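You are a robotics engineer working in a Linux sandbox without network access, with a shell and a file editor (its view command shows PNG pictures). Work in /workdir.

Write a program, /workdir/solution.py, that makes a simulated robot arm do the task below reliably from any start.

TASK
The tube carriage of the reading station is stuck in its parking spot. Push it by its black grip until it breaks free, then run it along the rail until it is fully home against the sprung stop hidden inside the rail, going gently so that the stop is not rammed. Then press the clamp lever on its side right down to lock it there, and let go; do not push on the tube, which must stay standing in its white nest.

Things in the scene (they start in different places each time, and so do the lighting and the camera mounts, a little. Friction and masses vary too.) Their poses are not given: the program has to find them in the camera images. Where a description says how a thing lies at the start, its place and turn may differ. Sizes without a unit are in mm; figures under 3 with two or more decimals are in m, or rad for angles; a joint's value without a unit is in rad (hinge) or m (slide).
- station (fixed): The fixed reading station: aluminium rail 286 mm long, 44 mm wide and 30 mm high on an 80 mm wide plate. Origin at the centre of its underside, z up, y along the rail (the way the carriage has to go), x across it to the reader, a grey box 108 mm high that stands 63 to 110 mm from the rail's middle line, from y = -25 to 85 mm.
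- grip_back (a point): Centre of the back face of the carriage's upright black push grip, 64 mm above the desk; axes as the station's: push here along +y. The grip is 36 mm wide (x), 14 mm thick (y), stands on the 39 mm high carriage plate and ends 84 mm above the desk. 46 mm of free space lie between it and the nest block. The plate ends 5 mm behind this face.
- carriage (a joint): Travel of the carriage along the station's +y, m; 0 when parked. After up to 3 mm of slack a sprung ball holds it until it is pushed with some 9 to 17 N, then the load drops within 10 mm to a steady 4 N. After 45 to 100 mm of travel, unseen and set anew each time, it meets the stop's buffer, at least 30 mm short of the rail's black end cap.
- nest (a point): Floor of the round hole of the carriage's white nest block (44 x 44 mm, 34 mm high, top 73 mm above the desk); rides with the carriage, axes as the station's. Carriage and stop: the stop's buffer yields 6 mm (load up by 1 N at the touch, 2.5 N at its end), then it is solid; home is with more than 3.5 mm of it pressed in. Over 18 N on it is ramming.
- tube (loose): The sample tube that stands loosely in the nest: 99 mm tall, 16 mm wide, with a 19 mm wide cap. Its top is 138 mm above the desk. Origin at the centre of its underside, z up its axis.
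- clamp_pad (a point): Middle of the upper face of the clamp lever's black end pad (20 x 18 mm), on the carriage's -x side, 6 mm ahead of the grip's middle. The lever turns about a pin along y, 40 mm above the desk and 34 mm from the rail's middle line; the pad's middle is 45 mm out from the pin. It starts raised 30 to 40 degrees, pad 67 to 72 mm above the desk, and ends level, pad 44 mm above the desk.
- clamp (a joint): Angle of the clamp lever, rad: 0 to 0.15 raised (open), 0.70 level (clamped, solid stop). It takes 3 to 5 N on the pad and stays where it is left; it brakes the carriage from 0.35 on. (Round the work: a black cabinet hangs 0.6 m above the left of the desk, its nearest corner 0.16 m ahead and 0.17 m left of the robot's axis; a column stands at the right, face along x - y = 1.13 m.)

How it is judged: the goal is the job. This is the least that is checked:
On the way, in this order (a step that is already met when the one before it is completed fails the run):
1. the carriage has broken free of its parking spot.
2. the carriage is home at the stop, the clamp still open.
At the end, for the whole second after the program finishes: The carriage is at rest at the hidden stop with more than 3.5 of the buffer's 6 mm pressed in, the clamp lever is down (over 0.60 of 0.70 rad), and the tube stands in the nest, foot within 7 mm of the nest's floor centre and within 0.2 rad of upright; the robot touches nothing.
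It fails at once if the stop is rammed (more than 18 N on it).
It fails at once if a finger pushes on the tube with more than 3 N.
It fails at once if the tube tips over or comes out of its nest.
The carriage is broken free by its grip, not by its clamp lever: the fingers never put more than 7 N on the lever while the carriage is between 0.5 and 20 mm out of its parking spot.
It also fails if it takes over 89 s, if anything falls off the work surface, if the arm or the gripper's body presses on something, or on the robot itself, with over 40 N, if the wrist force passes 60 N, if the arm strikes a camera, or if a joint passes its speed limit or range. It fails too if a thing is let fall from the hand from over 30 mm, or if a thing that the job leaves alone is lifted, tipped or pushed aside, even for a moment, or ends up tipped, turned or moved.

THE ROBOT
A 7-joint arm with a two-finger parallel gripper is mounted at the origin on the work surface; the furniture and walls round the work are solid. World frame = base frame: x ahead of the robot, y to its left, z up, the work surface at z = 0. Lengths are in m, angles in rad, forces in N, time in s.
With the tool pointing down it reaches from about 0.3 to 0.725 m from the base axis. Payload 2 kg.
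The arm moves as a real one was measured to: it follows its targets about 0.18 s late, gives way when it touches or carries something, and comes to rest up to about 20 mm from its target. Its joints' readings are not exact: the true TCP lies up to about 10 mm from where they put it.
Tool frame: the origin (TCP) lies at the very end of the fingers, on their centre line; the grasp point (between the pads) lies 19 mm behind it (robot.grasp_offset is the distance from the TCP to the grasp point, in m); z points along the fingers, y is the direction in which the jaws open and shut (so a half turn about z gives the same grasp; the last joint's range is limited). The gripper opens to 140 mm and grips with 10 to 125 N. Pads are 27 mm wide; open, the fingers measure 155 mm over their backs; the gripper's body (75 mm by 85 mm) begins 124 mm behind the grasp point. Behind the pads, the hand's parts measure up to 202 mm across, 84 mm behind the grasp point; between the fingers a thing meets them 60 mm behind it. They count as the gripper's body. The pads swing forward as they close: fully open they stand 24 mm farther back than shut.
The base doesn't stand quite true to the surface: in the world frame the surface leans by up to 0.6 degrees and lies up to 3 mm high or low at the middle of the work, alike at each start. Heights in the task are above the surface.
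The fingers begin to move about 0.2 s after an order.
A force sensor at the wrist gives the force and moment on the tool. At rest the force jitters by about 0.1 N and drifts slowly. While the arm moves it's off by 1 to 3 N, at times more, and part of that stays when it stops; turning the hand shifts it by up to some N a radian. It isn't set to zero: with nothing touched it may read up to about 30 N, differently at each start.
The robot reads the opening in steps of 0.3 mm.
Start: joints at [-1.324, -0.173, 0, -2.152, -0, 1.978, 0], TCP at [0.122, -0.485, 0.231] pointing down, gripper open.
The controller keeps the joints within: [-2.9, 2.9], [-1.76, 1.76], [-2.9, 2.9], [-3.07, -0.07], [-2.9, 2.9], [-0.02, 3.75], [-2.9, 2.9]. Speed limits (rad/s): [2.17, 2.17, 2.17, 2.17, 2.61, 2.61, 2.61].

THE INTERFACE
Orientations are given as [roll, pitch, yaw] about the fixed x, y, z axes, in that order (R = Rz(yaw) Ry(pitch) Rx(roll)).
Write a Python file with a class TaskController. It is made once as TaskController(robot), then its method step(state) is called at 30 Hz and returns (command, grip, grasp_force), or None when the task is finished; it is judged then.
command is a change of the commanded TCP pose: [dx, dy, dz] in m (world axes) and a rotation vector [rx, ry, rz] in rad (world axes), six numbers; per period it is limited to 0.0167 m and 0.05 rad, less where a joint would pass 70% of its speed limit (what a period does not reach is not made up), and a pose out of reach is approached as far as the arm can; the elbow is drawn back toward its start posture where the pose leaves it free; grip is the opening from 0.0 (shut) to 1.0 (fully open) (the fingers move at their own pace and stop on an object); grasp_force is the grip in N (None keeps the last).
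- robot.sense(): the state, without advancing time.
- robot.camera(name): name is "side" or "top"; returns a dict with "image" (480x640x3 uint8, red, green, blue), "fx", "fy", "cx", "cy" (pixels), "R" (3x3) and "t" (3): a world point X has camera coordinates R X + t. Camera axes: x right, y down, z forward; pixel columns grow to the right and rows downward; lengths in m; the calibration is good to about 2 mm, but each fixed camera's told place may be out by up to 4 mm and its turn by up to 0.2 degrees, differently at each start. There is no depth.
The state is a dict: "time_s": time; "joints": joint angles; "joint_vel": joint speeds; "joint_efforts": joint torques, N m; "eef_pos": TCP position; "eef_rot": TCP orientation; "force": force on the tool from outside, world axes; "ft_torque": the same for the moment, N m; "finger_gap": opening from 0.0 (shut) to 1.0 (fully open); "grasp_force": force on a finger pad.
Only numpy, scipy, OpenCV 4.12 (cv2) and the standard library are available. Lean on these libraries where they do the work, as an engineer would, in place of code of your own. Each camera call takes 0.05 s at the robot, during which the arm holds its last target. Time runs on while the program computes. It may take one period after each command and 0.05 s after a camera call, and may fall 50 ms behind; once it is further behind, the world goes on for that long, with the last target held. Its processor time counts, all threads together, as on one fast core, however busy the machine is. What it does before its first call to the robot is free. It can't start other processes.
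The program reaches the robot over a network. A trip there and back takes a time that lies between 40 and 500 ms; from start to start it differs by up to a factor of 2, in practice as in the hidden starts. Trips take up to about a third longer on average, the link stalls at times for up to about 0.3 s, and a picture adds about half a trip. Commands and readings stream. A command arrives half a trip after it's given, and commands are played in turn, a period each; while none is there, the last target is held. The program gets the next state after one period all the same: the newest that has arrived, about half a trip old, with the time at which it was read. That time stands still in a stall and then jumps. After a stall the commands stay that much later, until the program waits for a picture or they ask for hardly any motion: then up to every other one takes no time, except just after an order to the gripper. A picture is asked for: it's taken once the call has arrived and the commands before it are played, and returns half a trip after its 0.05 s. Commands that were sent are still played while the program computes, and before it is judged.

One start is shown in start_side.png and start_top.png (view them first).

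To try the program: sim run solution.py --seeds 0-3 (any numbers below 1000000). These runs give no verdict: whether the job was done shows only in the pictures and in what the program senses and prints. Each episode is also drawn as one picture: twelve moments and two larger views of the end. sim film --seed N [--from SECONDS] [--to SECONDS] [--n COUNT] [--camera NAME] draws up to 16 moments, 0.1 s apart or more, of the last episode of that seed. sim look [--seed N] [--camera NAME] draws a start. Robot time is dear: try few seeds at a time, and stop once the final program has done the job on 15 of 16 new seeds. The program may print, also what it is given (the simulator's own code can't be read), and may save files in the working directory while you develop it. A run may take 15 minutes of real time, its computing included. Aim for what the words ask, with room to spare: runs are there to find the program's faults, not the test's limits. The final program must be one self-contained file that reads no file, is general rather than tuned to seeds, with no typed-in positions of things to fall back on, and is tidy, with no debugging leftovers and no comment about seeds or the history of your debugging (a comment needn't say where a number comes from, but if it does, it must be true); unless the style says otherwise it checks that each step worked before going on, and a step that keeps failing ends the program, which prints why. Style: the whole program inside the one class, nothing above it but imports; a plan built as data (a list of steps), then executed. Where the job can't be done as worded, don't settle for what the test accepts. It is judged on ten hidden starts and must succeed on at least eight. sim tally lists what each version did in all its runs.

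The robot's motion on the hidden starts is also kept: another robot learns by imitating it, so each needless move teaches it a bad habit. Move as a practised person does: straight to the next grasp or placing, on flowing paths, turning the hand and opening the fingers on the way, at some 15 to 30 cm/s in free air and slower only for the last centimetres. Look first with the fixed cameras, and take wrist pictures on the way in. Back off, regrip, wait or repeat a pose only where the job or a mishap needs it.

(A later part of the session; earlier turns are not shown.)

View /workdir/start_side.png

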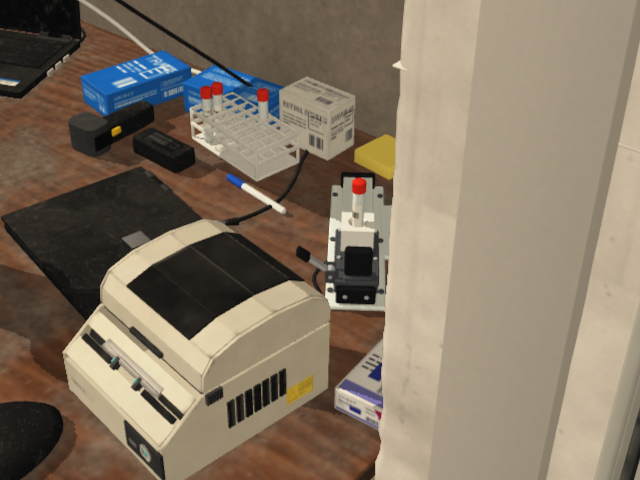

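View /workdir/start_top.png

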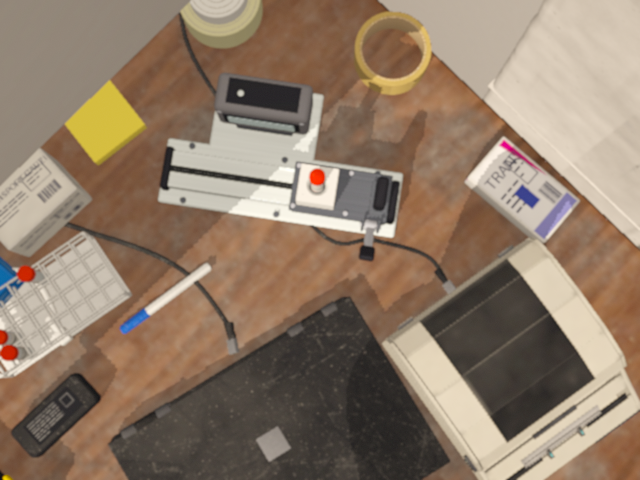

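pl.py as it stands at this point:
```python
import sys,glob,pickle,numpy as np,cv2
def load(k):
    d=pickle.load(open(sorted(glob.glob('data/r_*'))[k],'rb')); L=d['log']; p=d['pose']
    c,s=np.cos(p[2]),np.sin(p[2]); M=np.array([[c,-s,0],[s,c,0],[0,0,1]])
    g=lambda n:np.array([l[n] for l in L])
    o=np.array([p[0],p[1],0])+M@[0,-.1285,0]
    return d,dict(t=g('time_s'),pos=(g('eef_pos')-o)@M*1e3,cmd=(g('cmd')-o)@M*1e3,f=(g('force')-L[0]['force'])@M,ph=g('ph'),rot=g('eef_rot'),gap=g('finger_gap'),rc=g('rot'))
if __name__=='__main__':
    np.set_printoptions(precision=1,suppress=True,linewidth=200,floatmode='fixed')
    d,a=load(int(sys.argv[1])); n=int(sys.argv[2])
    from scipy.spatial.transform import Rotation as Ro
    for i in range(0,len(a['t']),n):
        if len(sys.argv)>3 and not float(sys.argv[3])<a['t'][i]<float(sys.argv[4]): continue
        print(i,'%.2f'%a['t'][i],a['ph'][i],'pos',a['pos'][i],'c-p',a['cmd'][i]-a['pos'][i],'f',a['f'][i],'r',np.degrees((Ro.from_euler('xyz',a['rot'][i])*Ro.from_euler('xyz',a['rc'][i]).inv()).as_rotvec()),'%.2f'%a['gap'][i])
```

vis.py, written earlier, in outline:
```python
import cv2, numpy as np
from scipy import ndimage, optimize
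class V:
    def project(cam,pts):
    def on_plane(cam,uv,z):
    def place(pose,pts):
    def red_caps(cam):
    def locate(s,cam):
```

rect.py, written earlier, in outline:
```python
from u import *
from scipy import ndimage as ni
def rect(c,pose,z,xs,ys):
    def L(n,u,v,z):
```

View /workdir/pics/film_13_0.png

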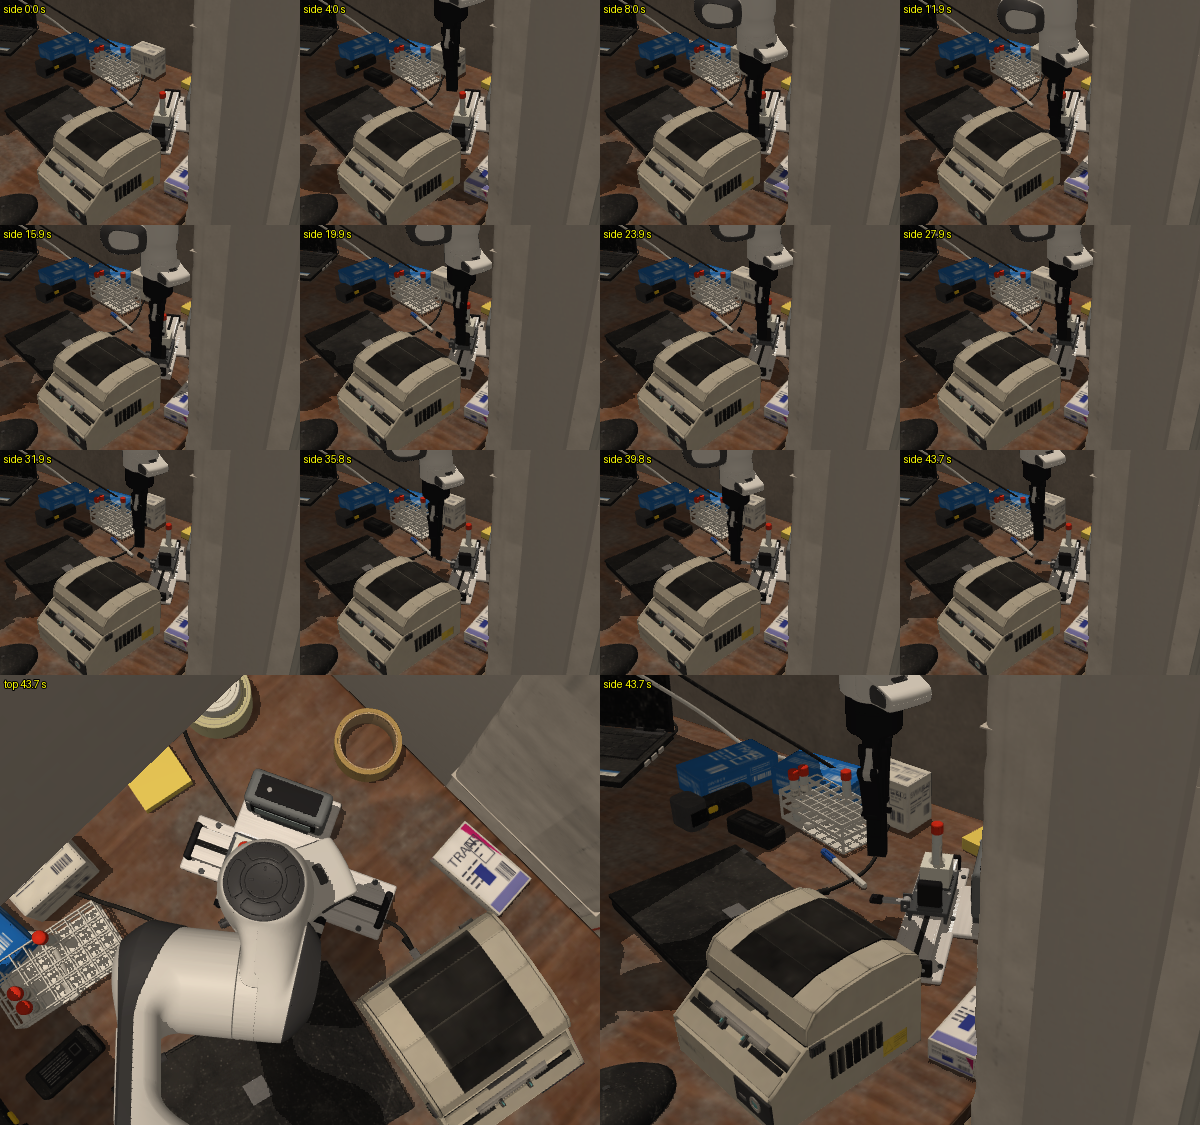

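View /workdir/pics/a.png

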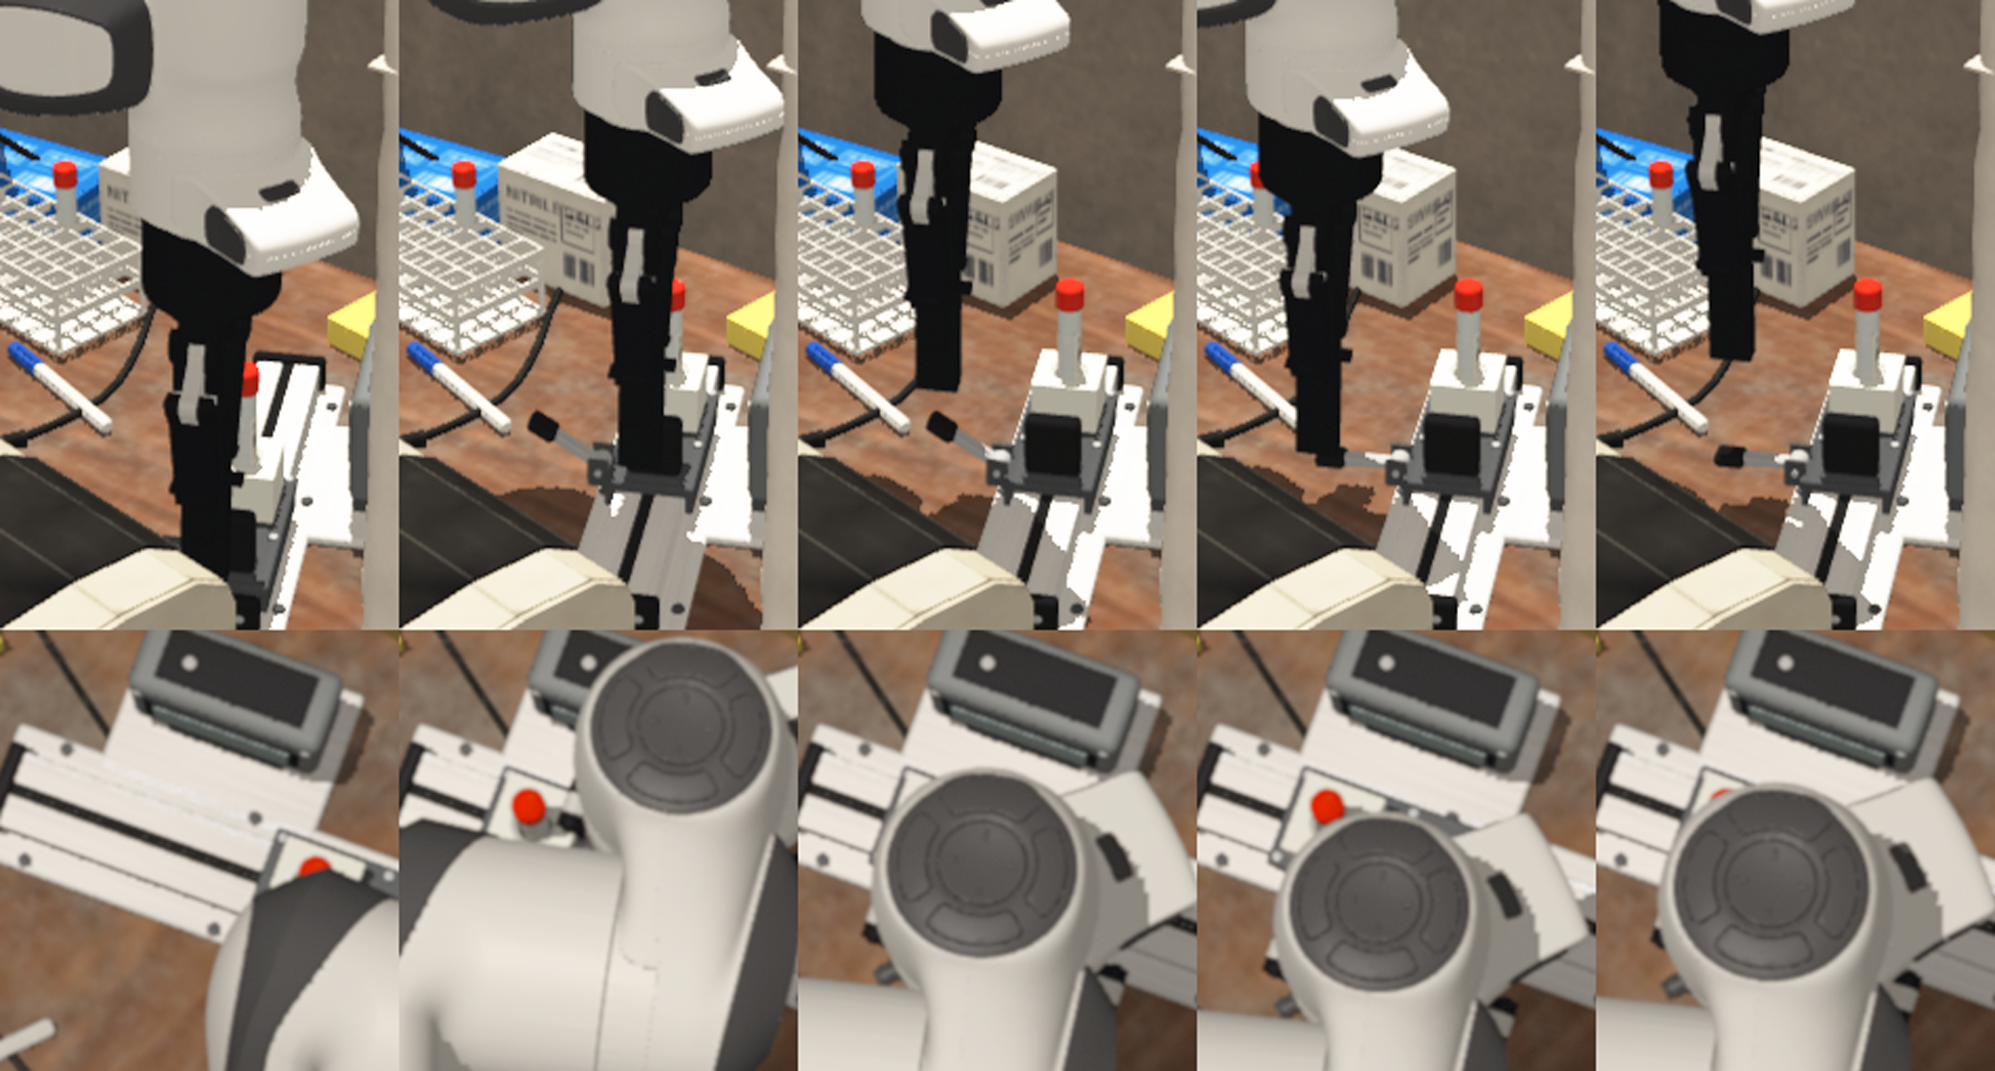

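```bash
cd /workdir; python3 - <<'E'
from pl import *; from vis import V; from rect import *
v=V(); d,a=load(-1); pose=d['pose']
from scipy import ndimage as ni
def prof(c,xs,z):
    ys=np.arange(.0,.13,.0001); im=rect(c,pose,z,np.array(xs),ys).astype(float).mean((0,2)); return ys,ni.gaussian_filter1d(im,5,order=1)
for p in d['pics'][2:]:
    ys,g=prof(p['top'],np.arange(.010,.018,.001),.073); m=(ys>.065)&(ys<.09); print('nest front edge',ys[m][np.argmin(g[m])].round(4),[np.round(c,2) for c in v.red_caps(p['side']) if c[0]>330])
out=[]
for dd in D:
    p=v.locate(dd['top'])[0][0][1]
    im=rect(dd['top'],p,.135,np.arange(.08,-.16,-.001),np.arange(0,-.3,-.001))[...,::-1].copy()
    cv2.rectangle(im,(156-35,80-19),(156+35,80+19),(0,255,0),1)
    out.append(im)
cv2.imwrite('pics/a.png',cv2.resize(np.vstack([np.hstack(out[i*4:i*4+4]) for i in range(3)]),None,fx=1.4,fy=1.4))
E
```

View /workdir/pics/a.png

```text
nest front edge 0.08 [array([372.22, 160.3 ])]
nest front edge 0.0796 [array([369.  , 160.08])]
nest front edge 0.0796 [array([368.86, 160.04])]
nest front edge 0.0796 [array([368.93, 160.03])]
```

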